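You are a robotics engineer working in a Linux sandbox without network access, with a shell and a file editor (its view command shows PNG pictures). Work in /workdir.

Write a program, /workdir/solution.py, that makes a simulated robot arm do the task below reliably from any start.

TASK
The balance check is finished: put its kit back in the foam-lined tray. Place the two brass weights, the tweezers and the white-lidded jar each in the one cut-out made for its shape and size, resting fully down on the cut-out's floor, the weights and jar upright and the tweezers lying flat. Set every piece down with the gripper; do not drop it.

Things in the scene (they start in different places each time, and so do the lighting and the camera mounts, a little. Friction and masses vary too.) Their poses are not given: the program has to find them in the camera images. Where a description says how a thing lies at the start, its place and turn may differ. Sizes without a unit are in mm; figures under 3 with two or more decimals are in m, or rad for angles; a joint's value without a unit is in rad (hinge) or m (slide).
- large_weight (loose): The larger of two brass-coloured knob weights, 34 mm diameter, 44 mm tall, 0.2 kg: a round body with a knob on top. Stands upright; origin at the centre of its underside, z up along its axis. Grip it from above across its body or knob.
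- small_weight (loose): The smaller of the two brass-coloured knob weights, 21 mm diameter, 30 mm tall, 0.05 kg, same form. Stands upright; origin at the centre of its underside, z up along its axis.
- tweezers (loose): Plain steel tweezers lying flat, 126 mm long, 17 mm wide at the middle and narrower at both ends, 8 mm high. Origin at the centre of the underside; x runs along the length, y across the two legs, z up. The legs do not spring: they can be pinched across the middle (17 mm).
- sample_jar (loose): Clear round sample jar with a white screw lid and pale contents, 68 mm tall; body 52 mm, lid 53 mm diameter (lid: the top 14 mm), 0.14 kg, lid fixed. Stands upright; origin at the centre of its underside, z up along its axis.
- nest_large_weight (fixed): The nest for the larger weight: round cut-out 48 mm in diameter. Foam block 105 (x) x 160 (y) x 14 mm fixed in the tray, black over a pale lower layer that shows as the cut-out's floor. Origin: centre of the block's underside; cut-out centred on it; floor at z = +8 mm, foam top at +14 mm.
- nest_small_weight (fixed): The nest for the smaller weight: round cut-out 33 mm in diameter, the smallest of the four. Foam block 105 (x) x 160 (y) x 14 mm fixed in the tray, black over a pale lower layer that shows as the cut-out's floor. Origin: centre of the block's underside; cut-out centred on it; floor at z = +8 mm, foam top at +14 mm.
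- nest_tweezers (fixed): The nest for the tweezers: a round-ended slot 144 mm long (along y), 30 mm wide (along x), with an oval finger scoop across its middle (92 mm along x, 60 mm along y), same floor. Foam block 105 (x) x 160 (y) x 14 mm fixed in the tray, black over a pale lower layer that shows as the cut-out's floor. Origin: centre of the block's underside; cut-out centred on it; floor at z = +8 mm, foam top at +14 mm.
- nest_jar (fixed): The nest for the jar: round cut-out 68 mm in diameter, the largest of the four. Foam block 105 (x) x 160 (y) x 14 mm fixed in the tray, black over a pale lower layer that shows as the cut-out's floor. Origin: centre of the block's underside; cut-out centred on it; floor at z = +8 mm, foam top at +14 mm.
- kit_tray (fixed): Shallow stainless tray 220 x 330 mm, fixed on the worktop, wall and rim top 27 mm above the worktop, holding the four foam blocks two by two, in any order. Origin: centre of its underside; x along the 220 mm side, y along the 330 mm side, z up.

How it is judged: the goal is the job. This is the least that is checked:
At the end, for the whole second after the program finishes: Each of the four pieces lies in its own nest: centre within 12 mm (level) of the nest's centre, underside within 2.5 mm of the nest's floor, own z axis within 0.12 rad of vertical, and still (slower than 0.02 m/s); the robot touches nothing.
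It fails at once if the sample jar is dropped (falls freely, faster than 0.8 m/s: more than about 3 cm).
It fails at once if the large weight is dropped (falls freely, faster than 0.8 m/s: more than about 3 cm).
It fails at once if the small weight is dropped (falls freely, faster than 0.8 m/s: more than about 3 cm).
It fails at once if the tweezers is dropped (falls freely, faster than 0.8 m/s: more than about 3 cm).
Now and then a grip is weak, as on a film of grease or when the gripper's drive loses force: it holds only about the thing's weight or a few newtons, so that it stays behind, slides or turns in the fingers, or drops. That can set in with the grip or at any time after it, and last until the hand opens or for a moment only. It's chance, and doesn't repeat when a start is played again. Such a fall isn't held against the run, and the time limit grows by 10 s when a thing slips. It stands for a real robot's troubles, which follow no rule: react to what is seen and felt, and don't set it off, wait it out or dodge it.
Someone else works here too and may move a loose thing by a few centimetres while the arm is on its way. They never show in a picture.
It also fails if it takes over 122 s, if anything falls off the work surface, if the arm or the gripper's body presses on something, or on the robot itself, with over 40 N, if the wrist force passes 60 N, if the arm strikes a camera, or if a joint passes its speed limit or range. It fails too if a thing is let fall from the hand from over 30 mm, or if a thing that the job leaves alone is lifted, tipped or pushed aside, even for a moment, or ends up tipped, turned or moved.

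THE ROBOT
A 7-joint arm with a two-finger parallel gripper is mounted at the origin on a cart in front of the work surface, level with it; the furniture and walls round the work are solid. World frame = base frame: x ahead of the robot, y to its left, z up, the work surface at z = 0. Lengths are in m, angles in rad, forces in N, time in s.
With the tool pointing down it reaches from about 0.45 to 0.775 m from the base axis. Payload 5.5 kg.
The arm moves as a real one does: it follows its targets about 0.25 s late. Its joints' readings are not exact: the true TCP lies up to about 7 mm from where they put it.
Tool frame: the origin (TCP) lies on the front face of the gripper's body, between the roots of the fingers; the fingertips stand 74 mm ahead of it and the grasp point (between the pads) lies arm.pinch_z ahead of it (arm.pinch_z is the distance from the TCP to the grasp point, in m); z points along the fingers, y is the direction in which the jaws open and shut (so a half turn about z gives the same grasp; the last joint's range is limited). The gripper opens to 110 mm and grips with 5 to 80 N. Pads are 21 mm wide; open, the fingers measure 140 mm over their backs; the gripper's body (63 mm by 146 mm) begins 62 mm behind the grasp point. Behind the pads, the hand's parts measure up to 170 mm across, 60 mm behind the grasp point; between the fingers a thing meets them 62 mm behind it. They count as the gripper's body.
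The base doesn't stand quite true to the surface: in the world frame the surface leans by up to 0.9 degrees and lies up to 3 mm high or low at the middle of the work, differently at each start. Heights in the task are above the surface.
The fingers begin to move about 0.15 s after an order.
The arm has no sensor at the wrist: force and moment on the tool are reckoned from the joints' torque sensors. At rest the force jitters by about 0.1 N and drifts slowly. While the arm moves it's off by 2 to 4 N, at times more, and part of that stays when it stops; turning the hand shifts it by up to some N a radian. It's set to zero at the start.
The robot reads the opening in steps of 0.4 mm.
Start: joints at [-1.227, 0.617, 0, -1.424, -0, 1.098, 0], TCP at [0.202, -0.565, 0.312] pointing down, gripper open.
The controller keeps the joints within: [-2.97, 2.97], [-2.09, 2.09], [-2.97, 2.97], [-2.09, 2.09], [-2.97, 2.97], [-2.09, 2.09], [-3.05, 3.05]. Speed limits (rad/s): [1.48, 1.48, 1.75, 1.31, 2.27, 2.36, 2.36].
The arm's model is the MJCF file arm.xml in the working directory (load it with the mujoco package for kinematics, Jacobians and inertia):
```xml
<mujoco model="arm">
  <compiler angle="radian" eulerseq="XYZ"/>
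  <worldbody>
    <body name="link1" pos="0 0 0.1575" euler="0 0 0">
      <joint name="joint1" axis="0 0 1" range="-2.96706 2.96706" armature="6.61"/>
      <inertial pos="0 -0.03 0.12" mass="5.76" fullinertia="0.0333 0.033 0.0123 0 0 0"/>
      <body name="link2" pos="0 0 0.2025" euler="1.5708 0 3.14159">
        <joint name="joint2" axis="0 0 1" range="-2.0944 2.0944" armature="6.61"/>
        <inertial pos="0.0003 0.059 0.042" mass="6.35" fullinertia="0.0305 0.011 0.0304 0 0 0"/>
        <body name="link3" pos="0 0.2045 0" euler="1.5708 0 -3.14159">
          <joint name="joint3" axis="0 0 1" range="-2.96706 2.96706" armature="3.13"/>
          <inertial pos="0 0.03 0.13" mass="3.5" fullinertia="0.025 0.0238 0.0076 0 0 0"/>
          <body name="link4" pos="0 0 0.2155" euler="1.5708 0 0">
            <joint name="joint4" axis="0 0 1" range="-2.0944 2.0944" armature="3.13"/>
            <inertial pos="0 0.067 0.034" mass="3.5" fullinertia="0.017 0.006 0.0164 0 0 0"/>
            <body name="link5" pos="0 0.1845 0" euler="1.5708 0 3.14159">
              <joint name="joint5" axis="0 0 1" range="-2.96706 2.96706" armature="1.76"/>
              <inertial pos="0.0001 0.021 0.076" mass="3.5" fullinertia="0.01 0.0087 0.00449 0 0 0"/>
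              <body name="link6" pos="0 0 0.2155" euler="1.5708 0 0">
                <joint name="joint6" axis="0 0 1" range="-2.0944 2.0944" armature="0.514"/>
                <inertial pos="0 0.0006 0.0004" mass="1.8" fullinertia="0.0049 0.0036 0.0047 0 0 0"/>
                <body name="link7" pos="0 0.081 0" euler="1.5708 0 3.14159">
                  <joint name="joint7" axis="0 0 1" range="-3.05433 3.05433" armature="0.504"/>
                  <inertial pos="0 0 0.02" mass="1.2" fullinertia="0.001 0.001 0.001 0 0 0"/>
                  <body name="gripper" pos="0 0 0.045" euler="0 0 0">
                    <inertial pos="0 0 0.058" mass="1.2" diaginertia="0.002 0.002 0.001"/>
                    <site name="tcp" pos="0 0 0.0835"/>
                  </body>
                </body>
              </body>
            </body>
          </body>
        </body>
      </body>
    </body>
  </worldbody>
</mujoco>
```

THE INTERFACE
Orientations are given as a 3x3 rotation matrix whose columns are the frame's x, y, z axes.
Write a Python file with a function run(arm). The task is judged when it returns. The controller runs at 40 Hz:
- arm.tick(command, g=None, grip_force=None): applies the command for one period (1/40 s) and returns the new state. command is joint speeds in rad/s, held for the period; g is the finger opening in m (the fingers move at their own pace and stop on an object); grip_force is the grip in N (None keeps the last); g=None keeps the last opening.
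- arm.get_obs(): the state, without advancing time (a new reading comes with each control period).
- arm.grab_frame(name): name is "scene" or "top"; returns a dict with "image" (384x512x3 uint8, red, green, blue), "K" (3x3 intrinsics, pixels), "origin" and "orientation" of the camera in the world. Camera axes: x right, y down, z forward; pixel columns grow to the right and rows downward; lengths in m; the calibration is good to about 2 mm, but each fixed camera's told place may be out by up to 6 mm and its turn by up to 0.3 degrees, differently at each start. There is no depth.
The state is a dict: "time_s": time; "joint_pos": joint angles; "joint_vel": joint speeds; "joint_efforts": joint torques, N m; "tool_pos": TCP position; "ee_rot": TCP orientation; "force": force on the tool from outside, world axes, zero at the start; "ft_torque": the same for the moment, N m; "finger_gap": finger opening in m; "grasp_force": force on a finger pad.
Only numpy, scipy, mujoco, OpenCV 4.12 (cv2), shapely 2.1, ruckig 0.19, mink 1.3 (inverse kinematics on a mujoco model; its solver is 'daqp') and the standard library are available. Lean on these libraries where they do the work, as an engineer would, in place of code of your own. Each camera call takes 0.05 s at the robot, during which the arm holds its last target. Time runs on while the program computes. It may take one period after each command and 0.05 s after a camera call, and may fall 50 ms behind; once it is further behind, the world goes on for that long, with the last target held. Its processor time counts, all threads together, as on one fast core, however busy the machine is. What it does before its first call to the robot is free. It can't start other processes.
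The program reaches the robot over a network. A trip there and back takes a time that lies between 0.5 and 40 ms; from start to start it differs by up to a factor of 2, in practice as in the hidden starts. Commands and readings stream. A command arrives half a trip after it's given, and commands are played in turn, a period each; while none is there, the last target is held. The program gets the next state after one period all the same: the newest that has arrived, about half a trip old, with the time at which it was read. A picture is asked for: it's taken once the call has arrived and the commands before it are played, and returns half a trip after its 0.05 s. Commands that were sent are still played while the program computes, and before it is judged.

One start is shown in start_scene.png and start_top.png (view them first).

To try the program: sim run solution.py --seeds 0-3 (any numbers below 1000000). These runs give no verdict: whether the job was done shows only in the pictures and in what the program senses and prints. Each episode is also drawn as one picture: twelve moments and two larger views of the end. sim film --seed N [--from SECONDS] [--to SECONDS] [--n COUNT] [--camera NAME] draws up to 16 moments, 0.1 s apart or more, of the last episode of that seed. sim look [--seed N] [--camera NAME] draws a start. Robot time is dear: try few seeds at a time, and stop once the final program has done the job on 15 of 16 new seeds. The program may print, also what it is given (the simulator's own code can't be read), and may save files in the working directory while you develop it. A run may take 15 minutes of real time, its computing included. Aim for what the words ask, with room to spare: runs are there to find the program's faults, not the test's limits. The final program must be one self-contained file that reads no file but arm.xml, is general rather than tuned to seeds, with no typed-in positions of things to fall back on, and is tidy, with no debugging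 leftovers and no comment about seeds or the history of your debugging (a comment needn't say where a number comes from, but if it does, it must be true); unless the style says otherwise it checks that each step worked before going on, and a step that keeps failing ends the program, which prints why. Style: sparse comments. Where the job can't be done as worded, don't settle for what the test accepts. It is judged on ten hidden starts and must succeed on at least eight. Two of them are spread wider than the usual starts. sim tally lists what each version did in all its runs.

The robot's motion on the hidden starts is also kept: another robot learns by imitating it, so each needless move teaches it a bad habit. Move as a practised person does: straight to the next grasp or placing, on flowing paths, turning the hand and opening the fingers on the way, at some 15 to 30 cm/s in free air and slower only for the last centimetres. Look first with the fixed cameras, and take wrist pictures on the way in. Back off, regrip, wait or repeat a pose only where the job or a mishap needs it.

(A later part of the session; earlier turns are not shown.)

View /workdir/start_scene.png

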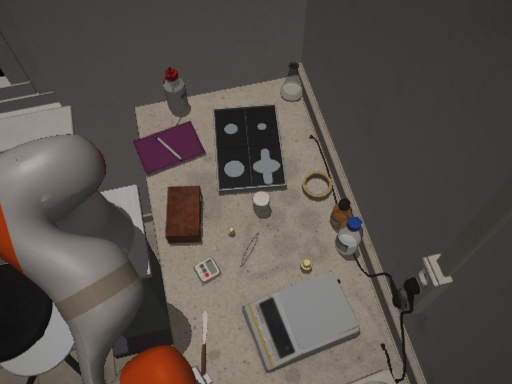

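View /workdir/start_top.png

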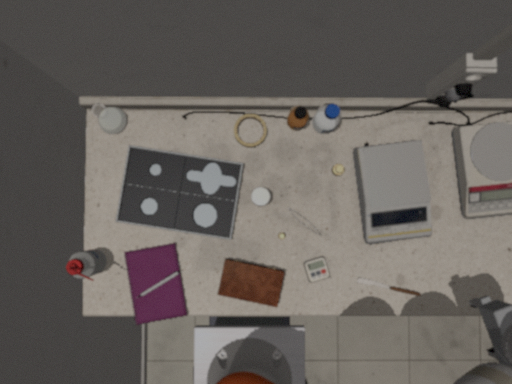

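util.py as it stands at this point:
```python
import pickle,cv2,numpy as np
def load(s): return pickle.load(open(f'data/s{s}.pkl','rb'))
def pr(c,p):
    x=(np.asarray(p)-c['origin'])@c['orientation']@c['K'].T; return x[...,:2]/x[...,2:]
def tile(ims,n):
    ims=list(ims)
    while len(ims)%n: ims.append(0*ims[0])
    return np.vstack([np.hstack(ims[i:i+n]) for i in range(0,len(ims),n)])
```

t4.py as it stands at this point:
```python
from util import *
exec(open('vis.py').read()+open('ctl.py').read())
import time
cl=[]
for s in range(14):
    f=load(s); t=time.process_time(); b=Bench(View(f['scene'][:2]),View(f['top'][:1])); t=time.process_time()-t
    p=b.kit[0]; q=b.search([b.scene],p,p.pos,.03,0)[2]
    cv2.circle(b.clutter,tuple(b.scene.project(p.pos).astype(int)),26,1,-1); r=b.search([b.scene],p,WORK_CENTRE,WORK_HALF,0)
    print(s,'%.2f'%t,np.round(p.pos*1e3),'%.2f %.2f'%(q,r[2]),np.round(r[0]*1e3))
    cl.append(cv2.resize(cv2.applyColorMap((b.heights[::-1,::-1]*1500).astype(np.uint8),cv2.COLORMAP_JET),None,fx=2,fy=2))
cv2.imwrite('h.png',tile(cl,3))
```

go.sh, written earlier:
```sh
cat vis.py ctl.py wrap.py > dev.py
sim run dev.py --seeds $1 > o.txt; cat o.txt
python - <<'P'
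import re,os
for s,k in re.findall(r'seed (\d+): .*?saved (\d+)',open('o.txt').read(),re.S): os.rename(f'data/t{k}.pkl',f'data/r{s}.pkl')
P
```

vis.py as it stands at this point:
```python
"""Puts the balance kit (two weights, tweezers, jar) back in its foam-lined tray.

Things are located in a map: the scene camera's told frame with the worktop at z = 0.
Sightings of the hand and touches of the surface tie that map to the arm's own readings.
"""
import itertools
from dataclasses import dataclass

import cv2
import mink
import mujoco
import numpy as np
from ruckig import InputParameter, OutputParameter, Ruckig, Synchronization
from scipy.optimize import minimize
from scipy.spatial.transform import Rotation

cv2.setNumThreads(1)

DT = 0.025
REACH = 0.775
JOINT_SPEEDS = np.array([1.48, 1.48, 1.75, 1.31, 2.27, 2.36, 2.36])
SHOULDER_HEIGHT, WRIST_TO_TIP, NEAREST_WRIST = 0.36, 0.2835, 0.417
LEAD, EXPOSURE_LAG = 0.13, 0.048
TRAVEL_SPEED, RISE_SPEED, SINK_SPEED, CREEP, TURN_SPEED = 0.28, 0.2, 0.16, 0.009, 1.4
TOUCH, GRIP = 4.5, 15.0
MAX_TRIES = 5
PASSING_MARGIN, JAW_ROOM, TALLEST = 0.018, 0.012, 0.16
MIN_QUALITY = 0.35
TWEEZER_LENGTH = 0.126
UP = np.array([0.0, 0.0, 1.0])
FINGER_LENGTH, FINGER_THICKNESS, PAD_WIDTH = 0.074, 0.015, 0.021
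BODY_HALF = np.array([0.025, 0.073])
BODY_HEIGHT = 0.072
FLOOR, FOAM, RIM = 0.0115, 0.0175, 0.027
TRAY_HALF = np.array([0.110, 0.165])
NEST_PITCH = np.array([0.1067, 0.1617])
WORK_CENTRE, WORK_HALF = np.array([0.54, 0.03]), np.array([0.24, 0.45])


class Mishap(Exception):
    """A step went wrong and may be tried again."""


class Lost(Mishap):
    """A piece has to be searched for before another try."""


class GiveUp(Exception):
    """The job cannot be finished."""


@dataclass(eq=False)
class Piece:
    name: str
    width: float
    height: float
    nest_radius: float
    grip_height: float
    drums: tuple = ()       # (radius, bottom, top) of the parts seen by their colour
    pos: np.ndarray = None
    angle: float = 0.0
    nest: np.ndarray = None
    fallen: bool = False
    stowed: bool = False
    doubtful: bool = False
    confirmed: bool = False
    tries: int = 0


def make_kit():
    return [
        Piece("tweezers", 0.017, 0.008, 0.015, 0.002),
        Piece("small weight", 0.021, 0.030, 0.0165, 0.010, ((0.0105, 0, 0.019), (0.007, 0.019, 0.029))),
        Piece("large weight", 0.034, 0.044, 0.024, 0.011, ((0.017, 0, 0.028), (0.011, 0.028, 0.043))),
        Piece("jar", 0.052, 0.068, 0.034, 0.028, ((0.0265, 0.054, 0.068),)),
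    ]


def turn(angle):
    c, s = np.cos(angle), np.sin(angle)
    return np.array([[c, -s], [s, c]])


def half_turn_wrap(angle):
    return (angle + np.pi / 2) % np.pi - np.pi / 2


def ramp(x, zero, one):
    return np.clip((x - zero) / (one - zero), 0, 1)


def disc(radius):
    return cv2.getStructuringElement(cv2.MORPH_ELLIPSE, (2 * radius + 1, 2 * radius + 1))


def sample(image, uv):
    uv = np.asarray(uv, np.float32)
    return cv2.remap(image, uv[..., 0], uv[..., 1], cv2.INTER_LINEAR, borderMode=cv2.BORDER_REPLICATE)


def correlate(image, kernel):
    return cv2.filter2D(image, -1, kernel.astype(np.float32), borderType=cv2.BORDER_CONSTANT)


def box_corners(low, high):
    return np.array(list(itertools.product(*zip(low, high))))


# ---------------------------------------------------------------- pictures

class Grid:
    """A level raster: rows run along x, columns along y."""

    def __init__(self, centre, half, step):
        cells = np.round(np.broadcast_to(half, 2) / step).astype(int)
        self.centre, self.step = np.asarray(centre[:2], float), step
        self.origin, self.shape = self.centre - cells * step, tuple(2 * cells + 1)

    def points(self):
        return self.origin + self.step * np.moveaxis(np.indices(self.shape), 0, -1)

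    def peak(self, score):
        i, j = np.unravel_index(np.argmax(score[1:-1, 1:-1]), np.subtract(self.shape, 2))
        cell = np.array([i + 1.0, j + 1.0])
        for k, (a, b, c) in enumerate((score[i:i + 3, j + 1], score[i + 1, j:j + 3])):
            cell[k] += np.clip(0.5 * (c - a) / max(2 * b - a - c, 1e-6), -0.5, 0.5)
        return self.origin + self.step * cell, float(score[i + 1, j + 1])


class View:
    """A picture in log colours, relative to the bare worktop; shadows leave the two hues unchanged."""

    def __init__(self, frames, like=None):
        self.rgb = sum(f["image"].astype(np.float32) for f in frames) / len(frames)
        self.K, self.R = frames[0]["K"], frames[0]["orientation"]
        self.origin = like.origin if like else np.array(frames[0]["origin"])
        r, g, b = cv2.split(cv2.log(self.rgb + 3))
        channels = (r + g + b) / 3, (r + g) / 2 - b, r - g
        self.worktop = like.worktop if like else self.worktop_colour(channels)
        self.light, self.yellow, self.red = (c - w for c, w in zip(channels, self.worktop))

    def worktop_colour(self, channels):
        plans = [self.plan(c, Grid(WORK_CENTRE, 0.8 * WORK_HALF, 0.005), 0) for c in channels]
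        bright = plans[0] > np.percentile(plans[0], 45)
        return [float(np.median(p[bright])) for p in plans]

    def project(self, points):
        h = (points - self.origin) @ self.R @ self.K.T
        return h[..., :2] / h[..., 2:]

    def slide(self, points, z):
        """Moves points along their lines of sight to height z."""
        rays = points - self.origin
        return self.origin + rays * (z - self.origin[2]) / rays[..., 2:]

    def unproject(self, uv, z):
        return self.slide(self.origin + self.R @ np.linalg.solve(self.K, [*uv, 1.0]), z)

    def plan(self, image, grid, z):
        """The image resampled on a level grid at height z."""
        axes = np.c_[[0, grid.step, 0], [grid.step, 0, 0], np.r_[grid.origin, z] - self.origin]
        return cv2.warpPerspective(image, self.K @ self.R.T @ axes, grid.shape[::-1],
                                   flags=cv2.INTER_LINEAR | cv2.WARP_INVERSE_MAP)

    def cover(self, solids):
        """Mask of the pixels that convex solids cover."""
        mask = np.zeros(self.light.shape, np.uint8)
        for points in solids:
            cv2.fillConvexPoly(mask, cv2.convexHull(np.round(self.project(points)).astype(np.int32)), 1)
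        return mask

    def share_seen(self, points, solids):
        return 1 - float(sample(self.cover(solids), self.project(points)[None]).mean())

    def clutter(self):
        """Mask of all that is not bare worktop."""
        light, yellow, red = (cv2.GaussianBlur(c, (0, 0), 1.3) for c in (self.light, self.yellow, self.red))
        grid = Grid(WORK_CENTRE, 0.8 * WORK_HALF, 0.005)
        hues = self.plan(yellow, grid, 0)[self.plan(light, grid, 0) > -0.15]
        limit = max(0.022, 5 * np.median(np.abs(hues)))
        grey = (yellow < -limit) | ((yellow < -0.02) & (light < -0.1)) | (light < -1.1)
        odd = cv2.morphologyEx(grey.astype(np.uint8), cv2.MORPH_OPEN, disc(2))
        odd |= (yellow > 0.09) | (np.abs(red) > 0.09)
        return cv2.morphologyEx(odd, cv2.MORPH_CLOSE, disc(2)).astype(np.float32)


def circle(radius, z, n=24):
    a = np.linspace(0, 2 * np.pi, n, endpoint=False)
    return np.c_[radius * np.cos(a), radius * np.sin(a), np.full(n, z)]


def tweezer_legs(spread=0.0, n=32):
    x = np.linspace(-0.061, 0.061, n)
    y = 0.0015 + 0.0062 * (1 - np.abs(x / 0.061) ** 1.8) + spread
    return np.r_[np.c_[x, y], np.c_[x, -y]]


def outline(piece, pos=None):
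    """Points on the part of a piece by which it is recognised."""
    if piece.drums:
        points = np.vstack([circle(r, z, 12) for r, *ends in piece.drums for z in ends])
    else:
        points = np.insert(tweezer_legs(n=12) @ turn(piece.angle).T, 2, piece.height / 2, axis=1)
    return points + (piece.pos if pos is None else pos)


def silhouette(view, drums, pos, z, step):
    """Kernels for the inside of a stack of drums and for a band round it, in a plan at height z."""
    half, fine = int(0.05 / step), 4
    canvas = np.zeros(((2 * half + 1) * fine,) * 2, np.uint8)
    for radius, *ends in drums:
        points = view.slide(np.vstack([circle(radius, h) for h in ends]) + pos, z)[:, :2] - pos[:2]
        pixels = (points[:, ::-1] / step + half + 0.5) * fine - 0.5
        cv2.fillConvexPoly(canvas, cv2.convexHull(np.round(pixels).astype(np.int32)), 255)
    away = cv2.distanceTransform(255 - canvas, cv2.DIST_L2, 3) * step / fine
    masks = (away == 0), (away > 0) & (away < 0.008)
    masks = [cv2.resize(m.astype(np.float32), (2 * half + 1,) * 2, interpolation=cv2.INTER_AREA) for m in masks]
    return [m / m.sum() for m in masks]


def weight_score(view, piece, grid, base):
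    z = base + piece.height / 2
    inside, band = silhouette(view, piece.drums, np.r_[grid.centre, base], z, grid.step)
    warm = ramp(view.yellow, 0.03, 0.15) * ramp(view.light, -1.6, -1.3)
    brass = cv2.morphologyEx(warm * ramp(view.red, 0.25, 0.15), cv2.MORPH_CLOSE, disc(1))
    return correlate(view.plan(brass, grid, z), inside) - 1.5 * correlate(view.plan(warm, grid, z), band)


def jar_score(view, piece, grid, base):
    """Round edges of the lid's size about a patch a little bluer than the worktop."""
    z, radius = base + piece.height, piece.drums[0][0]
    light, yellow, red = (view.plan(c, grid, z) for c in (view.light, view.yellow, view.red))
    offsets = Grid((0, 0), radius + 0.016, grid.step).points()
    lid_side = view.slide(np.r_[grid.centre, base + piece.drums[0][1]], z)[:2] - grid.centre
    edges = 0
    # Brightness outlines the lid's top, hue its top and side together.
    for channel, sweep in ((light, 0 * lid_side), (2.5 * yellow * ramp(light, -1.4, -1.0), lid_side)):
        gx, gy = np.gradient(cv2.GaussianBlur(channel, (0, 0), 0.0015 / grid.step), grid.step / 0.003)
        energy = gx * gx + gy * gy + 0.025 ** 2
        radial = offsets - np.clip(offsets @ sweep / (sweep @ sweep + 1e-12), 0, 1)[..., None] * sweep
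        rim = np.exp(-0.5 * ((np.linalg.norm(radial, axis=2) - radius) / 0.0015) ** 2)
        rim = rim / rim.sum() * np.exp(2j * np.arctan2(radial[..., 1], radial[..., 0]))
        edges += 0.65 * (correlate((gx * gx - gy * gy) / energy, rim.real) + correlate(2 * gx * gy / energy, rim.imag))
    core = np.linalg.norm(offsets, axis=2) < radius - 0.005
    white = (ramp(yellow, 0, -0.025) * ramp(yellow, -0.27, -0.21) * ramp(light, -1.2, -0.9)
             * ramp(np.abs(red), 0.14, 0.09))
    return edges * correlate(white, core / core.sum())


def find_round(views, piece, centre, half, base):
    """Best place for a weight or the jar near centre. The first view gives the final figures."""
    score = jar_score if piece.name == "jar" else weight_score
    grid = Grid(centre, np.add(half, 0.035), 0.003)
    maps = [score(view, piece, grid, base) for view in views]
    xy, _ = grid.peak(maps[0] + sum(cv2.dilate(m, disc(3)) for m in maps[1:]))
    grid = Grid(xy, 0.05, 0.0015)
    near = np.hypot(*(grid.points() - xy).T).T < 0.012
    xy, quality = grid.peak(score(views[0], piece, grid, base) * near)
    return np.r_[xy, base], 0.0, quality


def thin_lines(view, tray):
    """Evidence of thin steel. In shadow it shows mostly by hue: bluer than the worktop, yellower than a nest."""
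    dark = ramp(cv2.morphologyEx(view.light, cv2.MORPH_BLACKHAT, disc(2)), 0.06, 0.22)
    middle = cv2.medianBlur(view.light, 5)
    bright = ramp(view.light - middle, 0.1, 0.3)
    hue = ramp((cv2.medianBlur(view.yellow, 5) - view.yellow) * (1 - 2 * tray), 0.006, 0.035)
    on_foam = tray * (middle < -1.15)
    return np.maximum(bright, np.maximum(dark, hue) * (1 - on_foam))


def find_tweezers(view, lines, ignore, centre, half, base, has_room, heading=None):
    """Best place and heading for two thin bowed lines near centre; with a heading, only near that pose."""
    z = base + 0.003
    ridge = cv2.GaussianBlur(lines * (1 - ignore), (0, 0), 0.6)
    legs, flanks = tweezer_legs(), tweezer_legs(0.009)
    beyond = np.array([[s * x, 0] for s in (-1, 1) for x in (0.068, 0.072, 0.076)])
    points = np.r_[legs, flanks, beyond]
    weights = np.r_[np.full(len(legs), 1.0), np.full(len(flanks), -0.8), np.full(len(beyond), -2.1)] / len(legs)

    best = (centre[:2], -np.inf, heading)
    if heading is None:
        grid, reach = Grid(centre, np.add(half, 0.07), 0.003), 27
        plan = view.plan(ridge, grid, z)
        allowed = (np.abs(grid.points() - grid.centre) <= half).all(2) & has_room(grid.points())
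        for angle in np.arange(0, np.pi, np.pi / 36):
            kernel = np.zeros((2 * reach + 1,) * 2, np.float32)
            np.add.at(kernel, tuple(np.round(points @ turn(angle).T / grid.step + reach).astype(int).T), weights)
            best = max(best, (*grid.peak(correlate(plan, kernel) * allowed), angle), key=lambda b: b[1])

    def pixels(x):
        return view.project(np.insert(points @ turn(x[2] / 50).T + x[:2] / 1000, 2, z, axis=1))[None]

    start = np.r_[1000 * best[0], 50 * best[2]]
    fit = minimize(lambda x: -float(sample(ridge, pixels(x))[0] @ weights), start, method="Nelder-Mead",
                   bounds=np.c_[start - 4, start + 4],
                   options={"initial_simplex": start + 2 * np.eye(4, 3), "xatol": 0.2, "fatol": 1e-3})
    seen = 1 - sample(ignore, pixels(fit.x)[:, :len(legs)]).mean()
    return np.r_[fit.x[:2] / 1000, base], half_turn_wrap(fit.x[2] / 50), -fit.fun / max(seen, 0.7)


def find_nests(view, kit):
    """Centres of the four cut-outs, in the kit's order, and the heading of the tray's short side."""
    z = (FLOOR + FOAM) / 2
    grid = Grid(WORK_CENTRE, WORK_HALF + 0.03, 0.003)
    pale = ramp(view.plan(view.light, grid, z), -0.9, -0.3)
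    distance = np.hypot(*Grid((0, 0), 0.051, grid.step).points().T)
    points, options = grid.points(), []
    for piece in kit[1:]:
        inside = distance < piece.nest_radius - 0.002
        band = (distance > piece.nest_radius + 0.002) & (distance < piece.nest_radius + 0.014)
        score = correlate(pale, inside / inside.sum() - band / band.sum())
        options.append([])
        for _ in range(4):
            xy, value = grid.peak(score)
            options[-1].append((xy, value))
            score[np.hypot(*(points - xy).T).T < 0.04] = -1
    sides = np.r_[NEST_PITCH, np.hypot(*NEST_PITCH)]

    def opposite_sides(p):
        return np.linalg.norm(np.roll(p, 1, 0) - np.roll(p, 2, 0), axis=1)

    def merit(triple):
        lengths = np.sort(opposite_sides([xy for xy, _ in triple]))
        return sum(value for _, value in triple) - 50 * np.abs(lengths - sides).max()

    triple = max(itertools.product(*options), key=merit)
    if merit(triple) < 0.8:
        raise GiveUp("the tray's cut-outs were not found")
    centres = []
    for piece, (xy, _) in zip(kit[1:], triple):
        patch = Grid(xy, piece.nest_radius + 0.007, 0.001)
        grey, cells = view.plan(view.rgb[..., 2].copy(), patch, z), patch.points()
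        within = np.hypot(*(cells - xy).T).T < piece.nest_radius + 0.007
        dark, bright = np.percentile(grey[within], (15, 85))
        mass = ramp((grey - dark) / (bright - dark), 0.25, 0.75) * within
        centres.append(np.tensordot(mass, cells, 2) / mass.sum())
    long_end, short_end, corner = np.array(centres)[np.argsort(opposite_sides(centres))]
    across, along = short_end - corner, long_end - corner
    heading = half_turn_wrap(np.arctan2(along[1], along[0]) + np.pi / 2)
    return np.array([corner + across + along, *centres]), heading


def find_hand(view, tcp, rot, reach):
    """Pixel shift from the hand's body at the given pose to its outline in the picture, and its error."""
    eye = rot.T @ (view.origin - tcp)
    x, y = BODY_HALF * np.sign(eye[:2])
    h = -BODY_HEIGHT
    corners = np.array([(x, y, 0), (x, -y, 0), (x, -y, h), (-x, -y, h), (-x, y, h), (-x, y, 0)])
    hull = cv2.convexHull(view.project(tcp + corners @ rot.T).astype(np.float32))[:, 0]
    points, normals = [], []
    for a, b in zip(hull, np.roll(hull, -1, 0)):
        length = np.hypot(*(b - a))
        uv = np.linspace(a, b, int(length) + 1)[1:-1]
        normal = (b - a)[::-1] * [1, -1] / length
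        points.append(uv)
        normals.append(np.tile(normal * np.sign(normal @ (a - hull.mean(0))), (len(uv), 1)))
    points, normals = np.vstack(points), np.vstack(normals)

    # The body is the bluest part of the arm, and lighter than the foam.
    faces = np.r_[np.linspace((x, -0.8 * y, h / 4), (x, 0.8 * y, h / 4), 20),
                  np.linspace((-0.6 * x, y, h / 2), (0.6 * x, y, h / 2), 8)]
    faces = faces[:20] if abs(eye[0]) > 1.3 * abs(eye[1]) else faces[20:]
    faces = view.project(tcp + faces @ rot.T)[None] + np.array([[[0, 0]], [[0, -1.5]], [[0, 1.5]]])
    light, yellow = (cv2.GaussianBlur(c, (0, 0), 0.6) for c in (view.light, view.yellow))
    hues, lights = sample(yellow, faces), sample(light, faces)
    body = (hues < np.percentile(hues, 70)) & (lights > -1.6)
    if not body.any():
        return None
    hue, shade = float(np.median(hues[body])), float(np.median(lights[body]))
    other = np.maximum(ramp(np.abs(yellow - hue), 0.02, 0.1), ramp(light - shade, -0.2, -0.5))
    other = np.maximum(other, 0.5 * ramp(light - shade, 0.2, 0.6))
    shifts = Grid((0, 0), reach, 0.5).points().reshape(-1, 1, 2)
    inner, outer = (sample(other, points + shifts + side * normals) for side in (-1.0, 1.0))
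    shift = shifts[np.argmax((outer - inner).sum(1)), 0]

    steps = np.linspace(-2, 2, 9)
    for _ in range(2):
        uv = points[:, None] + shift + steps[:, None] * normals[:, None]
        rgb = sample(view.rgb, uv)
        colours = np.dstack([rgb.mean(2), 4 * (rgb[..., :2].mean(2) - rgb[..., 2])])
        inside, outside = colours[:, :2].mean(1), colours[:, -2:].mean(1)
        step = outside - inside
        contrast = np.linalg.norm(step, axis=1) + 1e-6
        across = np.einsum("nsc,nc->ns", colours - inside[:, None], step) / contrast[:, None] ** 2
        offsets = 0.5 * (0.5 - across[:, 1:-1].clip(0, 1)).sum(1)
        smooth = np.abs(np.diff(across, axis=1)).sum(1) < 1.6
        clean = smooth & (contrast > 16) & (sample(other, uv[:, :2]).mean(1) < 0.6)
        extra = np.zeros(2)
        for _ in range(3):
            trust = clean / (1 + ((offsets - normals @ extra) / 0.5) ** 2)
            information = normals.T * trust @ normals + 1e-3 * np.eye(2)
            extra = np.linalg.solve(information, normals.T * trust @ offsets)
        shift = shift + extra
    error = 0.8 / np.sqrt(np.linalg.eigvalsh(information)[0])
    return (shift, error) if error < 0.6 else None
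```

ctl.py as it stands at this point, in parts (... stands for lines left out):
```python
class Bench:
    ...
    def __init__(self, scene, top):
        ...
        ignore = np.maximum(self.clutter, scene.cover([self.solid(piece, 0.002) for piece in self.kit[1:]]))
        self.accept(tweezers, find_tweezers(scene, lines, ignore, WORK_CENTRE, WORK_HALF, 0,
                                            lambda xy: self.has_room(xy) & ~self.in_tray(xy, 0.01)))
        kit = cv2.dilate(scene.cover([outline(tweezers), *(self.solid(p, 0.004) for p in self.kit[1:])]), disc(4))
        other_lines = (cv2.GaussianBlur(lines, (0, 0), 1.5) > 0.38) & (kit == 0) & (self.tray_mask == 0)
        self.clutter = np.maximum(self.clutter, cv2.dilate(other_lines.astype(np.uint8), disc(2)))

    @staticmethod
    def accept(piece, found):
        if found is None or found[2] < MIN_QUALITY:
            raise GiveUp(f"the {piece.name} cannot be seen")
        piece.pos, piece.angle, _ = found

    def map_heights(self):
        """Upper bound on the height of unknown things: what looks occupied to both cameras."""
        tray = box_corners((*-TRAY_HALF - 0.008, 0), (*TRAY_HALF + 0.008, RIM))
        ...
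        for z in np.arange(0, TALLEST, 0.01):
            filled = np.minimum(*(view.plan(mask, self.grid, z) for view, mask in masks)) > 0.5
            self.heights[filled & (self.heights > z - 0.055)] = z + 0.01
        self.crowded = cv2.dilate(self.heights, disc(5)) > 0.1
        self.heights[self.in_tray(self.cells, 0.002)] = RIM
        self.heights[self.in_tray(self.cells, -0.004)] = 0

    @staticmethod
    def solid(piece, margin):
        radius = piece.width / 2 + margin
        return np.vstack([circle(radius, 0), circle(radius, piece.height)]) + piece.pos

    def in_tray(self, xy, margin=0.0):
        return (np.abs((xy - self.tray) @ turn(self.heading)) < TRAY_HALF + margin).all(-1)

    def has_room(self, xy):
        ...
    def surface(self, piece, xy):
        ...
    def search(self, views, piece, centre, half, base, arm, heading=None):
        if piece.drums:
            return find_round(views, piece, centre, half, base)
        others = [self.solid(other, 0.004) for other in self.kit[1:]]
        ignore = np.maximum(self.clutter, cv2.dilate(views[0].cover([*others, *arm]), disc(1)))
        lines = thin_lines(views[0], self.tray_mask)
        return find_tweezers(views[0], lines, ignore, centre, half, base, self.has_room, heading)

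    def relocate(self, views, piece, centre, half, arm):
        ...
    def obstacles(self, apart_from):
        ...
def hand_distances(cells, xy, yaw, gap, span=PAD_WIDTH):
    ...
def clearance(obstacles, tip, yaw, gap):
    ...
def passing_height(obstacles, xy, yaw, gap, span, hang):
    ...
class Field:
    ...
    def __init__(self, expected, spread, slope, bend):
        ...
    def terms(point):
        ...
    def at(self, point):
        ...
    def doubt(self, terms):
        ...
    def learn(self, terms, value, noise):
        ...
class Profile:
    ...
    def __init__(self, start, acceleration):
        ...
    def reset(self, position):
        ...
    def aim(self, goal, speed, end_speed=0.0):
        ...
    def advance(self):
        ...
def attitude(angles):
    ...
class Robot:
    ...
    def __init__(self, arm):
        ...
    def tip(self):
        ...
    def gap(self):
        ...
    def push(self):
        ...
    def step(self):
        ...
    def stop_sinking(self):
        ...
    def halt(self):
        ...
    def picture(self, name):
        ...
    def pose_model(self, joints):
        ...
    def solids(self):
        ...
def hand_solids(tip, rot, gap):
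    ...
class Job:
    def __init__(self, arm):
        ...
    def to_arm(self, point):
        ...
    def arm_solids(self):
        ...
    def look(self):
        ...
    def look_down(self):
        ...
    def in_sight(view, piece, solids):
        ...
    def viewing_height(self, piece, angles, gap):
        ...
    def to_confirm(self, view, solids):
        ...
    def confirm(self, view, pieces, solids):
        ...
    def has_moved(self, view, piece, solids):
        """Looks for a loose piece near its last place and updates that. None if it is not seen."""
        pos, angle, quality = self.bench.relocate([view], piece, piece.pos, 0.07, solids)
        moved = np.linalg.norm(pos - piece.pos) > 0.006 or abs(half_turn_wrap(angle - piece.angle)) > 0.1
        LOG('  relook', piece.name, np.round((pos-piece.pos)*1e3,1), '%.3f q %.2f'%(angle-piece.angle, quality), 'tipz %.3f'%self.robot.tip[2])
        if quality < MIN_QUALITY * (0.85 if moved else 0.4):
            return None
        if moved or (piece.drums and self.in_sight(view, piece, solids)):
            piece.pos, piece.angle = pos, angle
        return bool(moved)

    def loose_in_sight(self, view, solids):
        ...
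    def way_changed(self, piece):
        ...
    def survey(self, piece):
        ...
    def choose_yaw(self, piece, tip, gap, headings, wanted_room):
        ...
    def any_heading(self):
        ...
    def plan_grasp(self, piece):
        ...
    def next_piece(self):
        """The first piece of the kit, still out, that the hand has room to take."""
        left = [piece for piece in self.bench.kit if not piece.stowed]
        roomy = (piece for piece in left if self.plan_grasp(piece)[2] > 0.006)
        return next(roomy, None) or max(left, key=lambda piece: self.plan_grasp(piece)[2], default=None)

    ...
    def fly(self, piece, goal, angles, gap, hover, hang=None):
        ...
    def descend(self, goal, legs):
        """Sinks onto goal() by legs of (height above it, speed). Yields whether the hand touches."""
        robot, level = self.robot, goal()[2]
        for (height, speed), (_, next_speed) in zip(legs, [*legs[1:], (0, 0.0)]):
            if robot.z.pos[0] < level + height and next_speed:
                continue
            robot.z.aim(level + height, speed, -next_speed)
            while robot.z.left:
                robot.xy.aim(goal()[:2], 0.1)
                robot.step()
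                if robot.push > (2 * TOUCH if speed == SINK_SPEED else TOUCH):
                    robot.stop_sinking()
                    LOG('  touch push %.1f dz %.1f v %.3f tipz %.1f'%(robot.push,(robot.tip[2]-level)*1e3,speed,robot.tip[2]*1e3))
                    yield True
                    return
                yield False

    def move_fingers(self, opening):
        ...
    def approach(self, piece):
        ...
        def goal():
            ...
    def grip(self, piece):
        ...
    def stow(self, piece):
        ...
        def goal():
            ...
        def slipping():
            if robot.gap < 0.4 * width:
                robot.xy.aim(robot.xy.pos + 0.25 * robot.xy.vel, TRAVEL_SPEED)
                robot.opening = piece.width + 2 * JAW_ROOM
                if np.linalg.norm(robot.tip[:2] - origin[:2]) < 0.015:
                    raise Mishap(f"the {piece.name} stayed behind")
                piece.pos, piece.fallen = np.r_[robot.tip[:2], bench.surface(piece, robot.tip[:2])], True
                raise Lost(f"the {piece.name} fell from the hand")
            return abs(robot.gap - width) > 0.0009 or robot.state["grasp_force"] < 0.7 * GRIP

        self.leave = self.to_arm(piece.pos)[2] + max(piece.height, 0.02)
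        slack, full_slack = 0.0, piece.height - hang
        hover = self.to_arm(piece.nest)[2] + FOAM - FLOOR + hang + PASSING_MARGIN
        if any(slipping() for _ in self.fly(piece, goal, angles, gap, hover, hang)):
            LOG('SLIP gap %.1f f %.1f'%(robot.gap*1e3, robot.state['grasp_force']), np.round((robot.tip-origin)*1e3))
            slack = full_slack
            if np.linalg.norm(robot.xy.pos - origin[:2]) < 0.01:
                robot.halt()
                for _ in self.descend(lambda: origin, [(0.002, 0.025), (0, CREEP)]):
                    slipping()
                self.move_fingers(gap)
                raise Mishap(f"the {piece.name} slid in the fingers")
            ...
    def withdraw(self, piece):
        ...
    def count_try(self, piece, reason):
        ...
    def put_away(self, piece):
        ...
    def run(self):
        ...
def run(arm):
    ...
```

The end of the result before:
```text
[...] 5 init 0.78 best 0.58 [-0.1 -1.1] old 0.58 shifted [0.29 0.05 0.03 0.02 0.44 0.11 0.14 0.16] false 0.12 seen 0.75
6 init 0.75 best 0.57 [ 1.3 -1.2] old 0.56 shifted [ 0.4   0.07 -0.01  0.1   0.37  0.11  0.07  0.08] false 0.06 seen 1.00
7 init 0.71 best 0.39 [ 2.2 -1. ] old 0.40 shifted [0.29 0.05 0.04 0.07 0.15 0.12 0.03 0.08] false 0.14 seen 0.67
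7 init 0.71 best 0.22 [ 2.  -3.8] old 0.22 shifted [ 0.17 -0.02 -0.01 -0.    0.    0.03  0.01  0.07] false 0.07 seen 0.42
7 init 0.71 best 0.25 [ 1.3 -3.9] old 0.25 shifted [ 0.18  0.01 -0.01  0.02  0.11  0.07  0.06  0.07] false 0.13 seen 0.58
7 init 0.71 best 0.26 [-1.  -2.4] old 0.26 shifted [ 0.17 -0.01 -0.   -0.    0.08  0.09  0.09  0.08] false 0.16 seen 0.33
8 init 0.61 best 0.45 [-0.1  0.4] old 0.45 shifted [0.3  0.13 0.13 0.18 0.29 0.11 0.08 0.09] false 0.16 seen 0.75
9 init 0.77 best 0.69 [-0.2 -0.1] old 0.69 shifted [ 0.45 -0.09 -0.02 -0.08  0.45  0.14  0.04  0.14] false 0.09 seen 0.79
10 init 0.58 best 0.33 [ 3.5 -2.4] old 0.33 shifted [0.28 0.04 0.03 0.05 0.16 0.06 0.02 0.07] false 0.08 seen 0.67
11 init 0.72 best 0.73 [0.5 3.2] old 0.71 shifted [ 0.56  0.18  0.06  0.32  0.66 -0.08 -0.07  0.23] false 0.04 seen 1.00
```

```bash
cd /workdir; python - <<'E'
s=open('vis.py').read()
a=s.index("def find_round"); b=s.index("def thin_lines")
s=s[:a]+'''def find_round(views, piece, centre, half, base, taken=()):
    """Best place for a weight or the jar near centre, away from the places that are taken."""
    is_jar = piece.name == "jar"
    score = jar_score if is_jar else weight_score
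    grid = Grid(centre, np.add(half, 0.035), 0.003)
    allowed = (np.abs(grid.points() - grid.centre) <= half).all(2)
    for place in taken:
        allowed &= np.linalg.norm(grid.points() - place[:2], axis=2) > 0.018
    first, *rest = (score(view, piece, grid, base) for view in views)
    maps = [first, *(cv2.dilate(m, disc(3)) for m in rest)]
    rough, agreement = grid.peak((np.min if is_jar else np.sum)(maps, axis=0) * allowed)
    grid = Grid(rough, 0.055, 0.0015)
    near = np.linalg.norm(grid.points() - rough, axis=2) < 0.012
    for view in views:
        xy, quality = grid.peak(score(view, piece, grid, base) * near)
        if quality > MIN_QUALITY:
            break
    return np.r_[xy, base], 0.0, min(quality, 1.2 * agreement)


'''+s[b:]
s=s.replace("WORK_CENTRE, WORK_HALF = np.array([0.54, 0.03]), np.array([0.24, 0.45])","WORK_CENTRE, WORK_HALF = np.array([0.52, 0.03]), np.array([0.25, 0.45])")
s=s.replace("0.16, 0.009,","0.16, 0.008,")
open('vis.py','w').write(s)
s=open('ctl.py').read()
s=s.replace("            return find_round(views, piece, centre, half, base)\n","            taken = [other.pos for other in self.kit[1:] if other is not piece]\n            return find_round(views, piece, centre, half, base, taken)\n")
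s=s.replace("""    @staticmethod
    def in_sight(view, piece, solids):
        return view.share_seen(outline(piece), solids) >""","""    def in_sight(self, view, piece, solids=()):
        distance = np.linalg.norm(piece.pos - view.origin)
        nearer = [self.bench.solid(p, 0) for p in self.bench.kit[1:] if np.linalg.norm(p.pos - view.origin) < distance]
        return view.share_seen(outline(piece), [*solids, *nearer]) >""")
s=s.replace("if self.plan_grasp(piece)[2] > 0.006)","if self.in_sight(self.bench.scene, piece) and self.plan_grasp(piece)[2] > 0.006)")
s=s.replace("still out, that the hand has room to take","still out, that is in sight and that the hand has room to take")
s=s.replace("piece, piece.pos, 0.07, solids)","piece, piece.pos, 0.055, solids)")
s=s.replace("""        moved = np.linalg.norm(pos - piece.pos) > 0.006 or abs(half_turn_wrap(angle - piece.angle)) > 0.1
""","""        turned = not piece.drums and abs(half_turn_wrap(angle - piece.angle)) > 0.1
        if turned and self.bench.search([view], piece, piece.pos, 0, piece.pos[2], solids, piece.angle)[2] > max(0.2, 0.6 * quality):
            return False
        moved = turned or np.linalg.norm(pos - piece.pos) > 0.006
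""")
s=s.replace("MIN_QUALITY * (0.85 if moved else 0.4)","MIN_QUALITY * (0.7 if moved else 0.4)")
s=s.replace("(2 * TOUCH if speed == SINK_SPEED else TOUCH)","(2 * TOUCH if speed > CREEP else TOUCH)")
s=s.replace("""                robot.halt()
""","""                robot.halt()
                for _ in range(4):
                    robot.step()
                    slipping()
""")
open('ctl.py','w').write(s)
E
cat > t4.py <<'E'
from util import *
exec(open('vis.py').read()+open('ctl.py').read())
import time
for s in range(14):
    f=load(s); t=time.process_time(); b=Bench(View(f['scene'][:2]),View(f['top'][:1])); t=time.process_time()-t
    out=[]
    for p in b.kit:
        q=b.search([b.scene,b.top],p,WORK_CENTRE,WORK_HALF,0,[])[2]
        if p.drums: r=find_round([b.scene,b.top],p,WORK_CENTRE,WORK_HALF,0,[o.pos for o in b.kit[1:]])
        else: r=b.search([b.scene],p,WORK_CENTRE,WORK_HALF,0,[outline(p)])
        out.append('%s %.2f/%.2f'%(np.round(p.pos[:2]*1e3),q,r[2]))
    print(s,'%.2f'%t,*out)
E
python t4.py; sed -i 's/-e "  hand"/-e "  hand" -e "stow held" -e "grip gap"/' go.sh; bash go.sh 7; bash go.sh 12-18
```

```text
0 0.26 [541. -60.] 0.54/0.38 [650. -54.] 0.80/0.27 [ 474. -230.] 0.84/0.45 [ 440. -111.] 1.01/0.43
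1 0.26 [ 477. -139.] 0.75/0.30 [620.   7.] 0.81/0.27 [ 530. -246.] 0.84/0.16 [534. -43.] 1.02/0.44
2 0.28 [555.   3.] 0.84/0.42 [667. -90.] 0.78/0.27 [ 507. -136.] 0.77/0.47 [531. -65.] 0.98/0.43
3 0.27 [ 582. -192.] 0.65/0.29 [ 455. -223.] 0.82/0.28 [ 434. -156.] 0.83/0.37 [531.  15.] 0.96/0.51
4 0.25 [551. -84.] 0.71/0.37 [537.  14.] 0.78/0.29 [ 602. -251.] 0.76/0.15 [ 535. -178.] 0.86/0.42
5 0.27 [472. -94.] 0.78/0.09 [ 633. -173.] 0.69/0.27 [555.  29.] 0.81/0.17 [ 537. -181.] 0.85/0.53
6 0.25 [614. -82.] 0.76/0.31 [ 415. -115.] 0.74/0.33 [ 515. -149.] 0.77/0.17 [532.  24.] 0.63/0.36
7 0.26 [ 361. -221.] 0.71/0.23 [575. -98.] 0.80/0.30 [ 539. -146.] 0.84/0.17 [ 463. -176.] 0.91/0.41
8 0.24 [ 527. -153.] 0.61/0.41 [ 401. -264.] 0.61/0.27 [555. -29.] 0.78/0.16 [ 597. -162.] 0.92/0.57
9 0.24 [ 458. -120.] 0.77/0.20 [ 614. -236.] 0.79/0.36 [ 477. -238.] 0.85/0.16 [518.  11.] 0.89/0.45
10 0.24 [ 438. -249.] 0.58/0.44 [ 501. -131.] 0.80/0.25 [434. -34.] 0.82/0.14 [569.   0.] 0.99/0.44
11 0.24 [511. -44.] 0.49/0.41 [ 327. -313.] 0.82/0.28 [ 507. -265.] 0.85/0.44 [ 623. -173.] 1.02/0.40
12 0.25 [448.  27.] 0.76/0.30 [ 412. -246.] 0.81/0.26 [597. -64.] 0.84/0.15 [511. -91.] 0.88/0.43
13 0.25 [ 582. -213.] 0.66/0.39 [ 614. -134.] 0.81/0.26 [ 432. -252.] 0.81/0.13 [ 424. -109.] 0.98/0.40
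seed 7: ran (33.52 s, 0.42 s of it while the program computed)
  peaks (forces smoothed over 0.04 s; joint_speed as a share of its limit): {'wrist_N': 32.92, 'joint_speed': 0.88}
  printed:
    0.00 approach tweezers [ 360. -221.    0.] [1. 0. 0.] room 0.025 look 0.140
    2.29   relook tweezers [ 2.7 -1.   0. ] -0.024 q 0.41 tipz 0.135
    4.82   touch push 18.7 dz -4.1 v 0.008 tipz -0.1
    8.41   touch push 7.7 dz 4.1 v 0.008 tipz 19.0
    8.67 approach small weight [575. -97.  -0.] [-0.11  0.    0.  ] room 0.025 look 0.072
    11.78 SLIP gap 19.9 f 6.7 [ 0.  1. 19.]
    12.68   touch push 6.0 dz 3.7 v 0.008 tipz 15.4
    12.9 s: the small weight slid in the fingers
    12.95 approach small weight [574. -98.  -0.] [-0.11  0.    0.  ] room 0.024 look 0.072
    13.56   relook small weight [-2.5 -0.1  0. ] 0.000 q 0.82 tipz 0.065
    17.81   touch push 9.4 dz -1.4 v 0.008 tipz 25.5
    17.94   check tweezers scene [-1.1  2.3] -0.027 q 0.58 True
    18.07 approach large weight [ 539. -146.    0.] [-0.37  0.    0.  ] room 0.021 look 0.085
    20.93   check small weight top [-2.5 -2.7] -1.458 q 0.29 True
    23.71   touch push 11.1 dz -0.0 v 0.008 tipz 26.0
    23.98 approach jar [ 463. -176.    0.] [-0.37  0.    0.  ] room 0.104 look 0.114
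    26.54   check large weight top [-1.1 -0.3] -1.458 q 0.43 True
    29.62   touch push 9.4 dz -0.3 v 0.008 tipz 42.6
    30.67   check jar scene [-1.1 -0.4] -1.458 q 0.89 True
    All four pieces are in their cut-outs.
    30.67 DONE
    TOP small weight [-2.1 -2.4] 0.27
    TOP large weight [-1.6 -1.1] 0.42
    TOP jar [-2.6 -0.1] 1.11
    saved 3399192
seed 7 drawn, picture: /workdir/pics/film_33_7.png
1 run
seed 12: ran (38.57 s, 0.46 s of it while the program computed)
  peaks (forces smoothed over 0.04 s; joint_speed as a share of its limit): {'wrist_N': 31.02, 'joint_speed': 0.58}
  printed:
    0.00 approach tweezers [448.  27.   0.] [1.53 0.   0.  ] room 0.022 look 0.085
    3.23   relook tweezers [-0.1 -0.6  0. ] -0.012 q 0.29 tipz 0.081
    4.91   touch push 6.4 dz -1.7 v 0.008 tipz 2.3
    5.38 SLIP gap 17.0 f 8.9 [-0. -0.  1.]
    5.9 s: the tweezers slid in the fingers
    5.93 approach tweezers [448.  27.   0.] [1.53 0.   0.  ] room 0.022 look 0.085
    7.92   touch push 23.9 dz -2.1 v 0.008 tipz 2.2
    11.14   touch push 5.5 dz -0.2 v 0.008 tipz 15.5
    11.38 approach small weight [ 412. -246.   -0.] [3.27 0.   0.  ] room 0.018 look 0.072
    14.26   check tweezers scene [-1.4 -1. ] -0.019 q 0.54 True
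    19.58   touch push 11.0 dz -2.7 v 0.008 tipz 20.8
    19.83 approach large weight [597. -64.   0.] [2.88 0.   0.  ] room 0.020 look 0.086
    22.80   check small weight top [-0.5 -5.7] -1.441 q 0.50 True
    26.85   touch push 11.7 dz -3.9 v 0.008 tipz 20.7
    27.10 approach jar [510. -91.   0.] [2.88 0.   0.  ] room 1.000 look 0.110
    29.66   check large weight top [-1.2 -3.9] -1.441 q 0.48 True
    33.87   touch push 5.4 dz -0.9 v 0.008 tipz 40.5
    34.92   check jar scene [-1.1 -1.6] -1.441 q 1.05 True
    All four pieces are in their cut-outs.
    34.92 DONE
    TOP small weight [-0.8 -6.5] 0.48
    TOP large weight [-0.8 -3.7] 0.47
    TOP jar [-0.7 -0.7] 1.02
    saved 3659762
seed 13: ran (34.88 s, 0.42 s of it while the program computed)
  peaks (forces smoothed over 0.04 s; joint_speed as a share of its limit): {'wrist_N': 14.4, 'joint_speed': 0.77}; upsets: ['sample_jar was moved 32 mm at 2.3 s']
  printed:
    0.00 approach tweezers [ 582. -213.    0.] [0.79 0.   0.  ] room 0.024 look 0.140
    2.79   relook tweezers [0.8 0.1 0. ] -0.025 q 0.42 tipz 0.136
    5.04   touch push 9.4 dz -2.1 v 0.008 tipz 1.9
    8.75   touch push 6.6 dz 0.0 v 0.008 tipz 15.5
    8.88   relook jar [-17.9 -26.9   0. ] 0.000 q 0.97 tipz 0.016
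    9.00 approach small weight [ 614. -134.   -0.] [-0.1  0.   0. ] room 0.028 look 0.072
    14.43   touch push 5.9 dz 0.8 v 0.008 tipz 24.3
    14.56   check tweezers scene [-0.9 -1.5] 0.024 q 0.53 True
    14.68 approach large weight [ 432. -252.    0.] [0.16 0.   0.  ] room 0.020 look 0.091
    17.77   check small weight scene [-0.2  1.8] -1.473 q 0.79 True
    22.44   touch push 5.6 dz 1.6 v 0.008 tipz 26.1
    22.70 approach jar [ 407. -136.    0.] [0.03 0.   0.  ] room 0.035 look 0.125
    26.15   check large weight scene [0.1 1.2] -1.473 q 0.78 True
    30.25   touch push 10.7 dz 1.7 v 0.008 tipz 43.2
    31.28   check jar scene [ 0.1 -1.4] -1.473 q 0.92 True
    All four pieces are in their cut-outs.
    31.28 DONE
    TOP small weight [-0.3 -1. ] 0.56
    TOP large weight [ 0.5 -0. ] 0.78
    TOP jar [ 0.7 -0.8] 0.92
    saved 3801544
seed 14: ran (34.07 s, 0.44 s of it while the program computed)
  peaks (forces smoothed over 0.04 s; joint_speed as a share of its limit): {'wrist_N': 39.93, 'joint_speed': 0.82}
  printed:
    0.00 approach tweezers [424.  12.   0.] [1.38 0.   0.  ] room 0.037 look 0.085
    3.16   relook tweezers [0.1 0.1 0. ] -0.007 q 0.29 tipz 0.081
    5.03   touch push 28.4 dz -3.1 v 0.008 tipz 0.9
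    8.86   touch push 6.3 dz -1.8 v 0.008 tipz 12.7
    9.10 approach small weight [ 387. -228.   -0.] [-0.77  0.    0.  ] room 0.019 look 0.092
    12.55   check tweezers scene [-0.2 -5. ] 0.018 q 0.61 True
    16.13   touch push 12.8 dz 0.9 v 0.008 tipz 22.5
    16.40 approach large weight [508. -99.   0.] [-0.38  0.    0.  ] room 0.053 look 0.085
    18.82   check small weight top [-0.8 -3.8] 1.425 q 0.74 True
    22.34   touch push 6.3 dz 1.3 v 0.008 tipz 22.9
    22.60 approach jar [630. -85.   0.] [-0.38  0.    0.  ] room 0.022 look 0.109
    26.06   check large weight top [0.4 0.3] 1.425 q 0.82 True
    29.72   touch push 9.6 dz -0.5 v 0.008 tipz 39.0
    30.79   check jar scene [-0.7  1.6] 1.425 q 0.96 True
    All four pieces are in their cut-outs.
    30.79 DONE
    TOP small weight [-0.9 -4.2] 0.67
    TOP large weight [0.6 0.6] 0.81
    TOP jar [-0.8  0.5] 0.94
    saved 3595430
seed 15: ran (38.14 s, 0.41 s of it while the program computed)
  peaks (forces smoothed over 0.04 s; joint_speed as a share of its limit): {'wrist_N': 24.88, 'joint_speed': 0.58}
  printed:
    0.00 approach tweezers [ 485. -144.    0.] [0.2 0.  0. ] room 0.014 look 0.115
    5.17   touch push 14.4 dz -5.5 v 0.008 tipz -1.5
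    9.48   touch push 7.3 dz 2.5 v 0.008 tipz 16.7
    9.74 approach small weight [544.   6.  -0.] [-0.19  0.    0.  ] room 0.051 look 0.070
    12.74 SLIP gap 20.3 f 4.8 [-0.  0.  6.]
    13.24   touch push 13.3 dz 3.4 v 0.008 tipz 13.4
    13.5 s: the small weight slid in the fingers
    13.51 approach small weight [544.   6.  -0.] [-0.19  0.    0.  ] room 0.051 look 0.070
    17.37   touch push 7.1 dz 0.4 v 0.008 tipz 23.4
    17.62 approach large weight [ 555. -213.    0.] [-0.19  0.    0.  ] room 0.046 look 0.082
    20.48   check small weight top [-1.2 -0.5] -1.383 q 0.14 False
    20.96 SLIP gap 31.9 f 15.0 [-0.  0. 15.]
    21.08   touch push 15.0 dz 30.0 v 0.025 tipz 39.0
    21.4 s: the large weight slid in the fingers
    21.39 approach large weight [ 555. -213.    0.] [-0.19  0.    0.  ] room 0.045 look 0.082
    22.89   check small weight top [-1.3 -0.5] -1.383 q 0.14 False
    26.98   touch push 4.7 dz 1.5 v 0.008 tipz 27.1
    27.12   check tweezers scene [-1.9 -1.6] 0.044 q 0.59 True
    27.12   check small weight scene [-0.5  1.9] -1.383 q 0.77 True
    27.24 approach jar [ 560. -129.    0.] [-0.19  0.    0.  ] room 0.098 look 0.107
    30.44   check large weight top [-1.7 -0.5] -1.383 q 0.29 True
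    33.88   touch push 7.2 dz -0.2 v 0.008 tipz 40.9
    34.96   check jar scene [-0.8  0.2] -1.383 q 1.08 True
    All four pieces are in their cut-outs.
    34.96 DONE
    TOP small weight [-2. -1.] 0.14
    TOP large weight [-1.3  0.2] 0.27
    TOP jar [-0.1  1.1] 0.80
    saved 3412740
seed 16: ran (31.65 s, 0.46 s of it while the program computed)
  peaks (forces smoothed over 0.04 s; joint_speed as a share of its limit): {'wrist_N': 20.27, 'joint_speed': 0.56}; upsets: ['sample_jar was moved 20 mm at 1.8 s']
  printed:
    0.00 approach tweezers [554. -76.   0.] [-0.08  0.    0.  ] room 0.055 look 0.080
    3.12   relook tweezers [ 0.5 -0.9  0. ] -0.018 q 0.43 tipz 0.074
    4.29   touch push 14.8 dz 1.8 v 0.008 tipz 5.8
    7.25   touch push 9.0 dz -1.9 v 0.008 tipz 16.8
    7.38   relook jar [19.9 -4.1  0. ] 0.000 q 0.87 tipz 0.017
    7.50 approach small weight [ 445. -102.   -0.] [-0.06  0.    0.  ] room 0.050 look 0.076
    12.96   touch push 11.1 dz 2.5 v 0.008 tipz 25.5
    13.09   check tweezers scene [-1.7 -1. ] -0.029 q 0.66 True
    13.22 approach large weight [ 643. -191.    0.] [-1.24  0.    0.  ] room 0.021 look 0.106
    16.55   check small weight top [-0.8 -0.3] -1.509 q 0.33 True
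    20.18   touch push 9.7 dz 0.6 v 0.008 tipz 26.7
    20.43 approach jar [ 501. -231.    0.] [-0.32  0.    0.  ] room 0.031 look 0.141
    23.44   check large weight top [-1.1  0.4] -1.509 q 0.39 True
    27.15   touch push 8.6 dz 3.2 v 0.008 tipz 44.2
    28.18   check jar scene [ 1.  -0.7] -1.509 q 0.99 True
    All four pieces are in their cut-outs.
    28.18 DONE
    TOP small weight [-1.  -0.4] 0.32
    TOP large weight [-1.2  0.4] 0.38
    TOP jar [ 0.9 -0.3] 0.96
    saved 3633890
seed 17: ran (34.72 s, 0.38 s of it while the program computed)
  peaks (forces smoothed over 0.04 s; joint_speed as a share of its limit): {'wrist_N': 31.12, 'joint_speed': 0.83}
  printed:
    0.00 approach tweezers [ 337. -273.    0.] [0.69 0.   0.  ] room 0.014 look 0.140
    4.72   touch push 21.9 dz -4.5 v 0.008 tipz -0.5
    9.33   touch push 6.8 dz 6.1 v 0.008 tipz 21.7
    9.58 approach small weight [629.  23.  -0.] [1. 0. 0.] room 0.009 look 0.124
    16.44   touch push 8.3 dz -0.5 v 0.008 tipz 28.7
    16.57   check tweezers scene [-0.7  3.9] -0.035 q 0.58 True
    16.70 approach large weight [ 540. -227.    0.] [-0.05  0.    0.  ] room 0.044 look 0.085
    20.25   check small weight scene [ 0.1 -2.7] -1.523 q 0.78 True
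    24.36   touch push 15.4 dz -0.7 v 0.008 tipz 27.4
    24.61 approach jar [525. -90.   0.] [-0.05  0.    0.  ] room 0.093 look 0.110
    27.24   check large weight top [-2.1 -1.6] -1.523 q 0.66 True
    30.37   touch push 9.3 dz 0.2 v 0.008 tipz 45.7
    31.40   check jar scene [-0.7  0.9] -1.523 q 0.99 True
    All four pieces are in their cut-outs.
    31.40 DONE
    TOP small weight [-1.1 -6.5] 0.58
    TOP large weight [-1.9 -2.2] 0.65
    TOP jar [-1.3  0.2] 0.77
    saved 3670457
seed 18: ran (31.67 s, 0.4 s of it while the program computed)
  peaks (forces smoothed over 0.04 s; joint_speed as a share of its limit): {'wrist_N': 18.63, 'joint_speed': 0.46}; upsets: ['sample_jar was moved 35 mm at 2.2 s']
  printed:
    0.00 approach tweezers [569. -52.   0.] [1.49 0.   0.  ] room 0.038 look 0.095
    3.17   relook tweezers [0.5 0.3 0. ] 0.008 q 0.19 tipz 0.091
    4.49   touch push 13.7 dz 1.3 v 0.008 tipz 5.3
    8.32   touch push 10.1 dz -1.2 v 0.008 tipz 16.6
    8.46   relook jar [30.8 16.7  0. ] 0.000 q 0.96 tipz 0.017
    8.56 approach small weight [ 629. -148.   -0.] [2.58 0.   0.  ] room 0.020 look 0.076
    14.74   touch push 7.4 dz 3.0 v 0.008 tipz 28.0
    14.87   check tweezers scene [-0.9  0.1] 0.003 q 0.54 True
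    14.99 approach large weight [ 466. -164.    0.] [2.71 0.   0.  ] room 0.031 look 0.090
    18.10   check small weight scene [0.4 4.4] -1.400 q 0.76 True
    21.02   touch push 14.4 dz 2.1 v 0.008 tipz 28.7
    21.28 approach jar [ 434. -224.    0.] [2.71 0.   0.  ] room 0.047 look 0.144
    24.32   check large weight top [ 0.6 -0.5] -1.400 q 0.78 True
    27.59   touch push 8.7 dz 4.6 v 0.008 tipz 48.5
    28.62   check jar scene [-0.   2.1] -1.400 q 0.96 True
    All four pieces are in their cut-outs.
    28.62 DONE
    TOP small weight [1.7 3.4] 0.72
    TOP large weight [-0.1 -1. ] 0.78
    TOP jar [ 1.1 -0. ] 1.08
    saved 3526852
seed 12 drawn, picture: /workdir/pics/film_40_12.png
seed 13 drawn, picture: /workdir/pics/film_40_13.png
seed 14 drawn, picture: /workdir/pics/film_40_14.png
seed 15 drawn, picture: /workdir/pics/film_40_15.png
seed 16 drawn, picture: /workdir/pics/film_40_16.png
seed 17 drawn, picture: /workdir/pics/film_40_17.png
seed 18 drawn, picture: /workdir/pics/film_40_18.png
7 run
```

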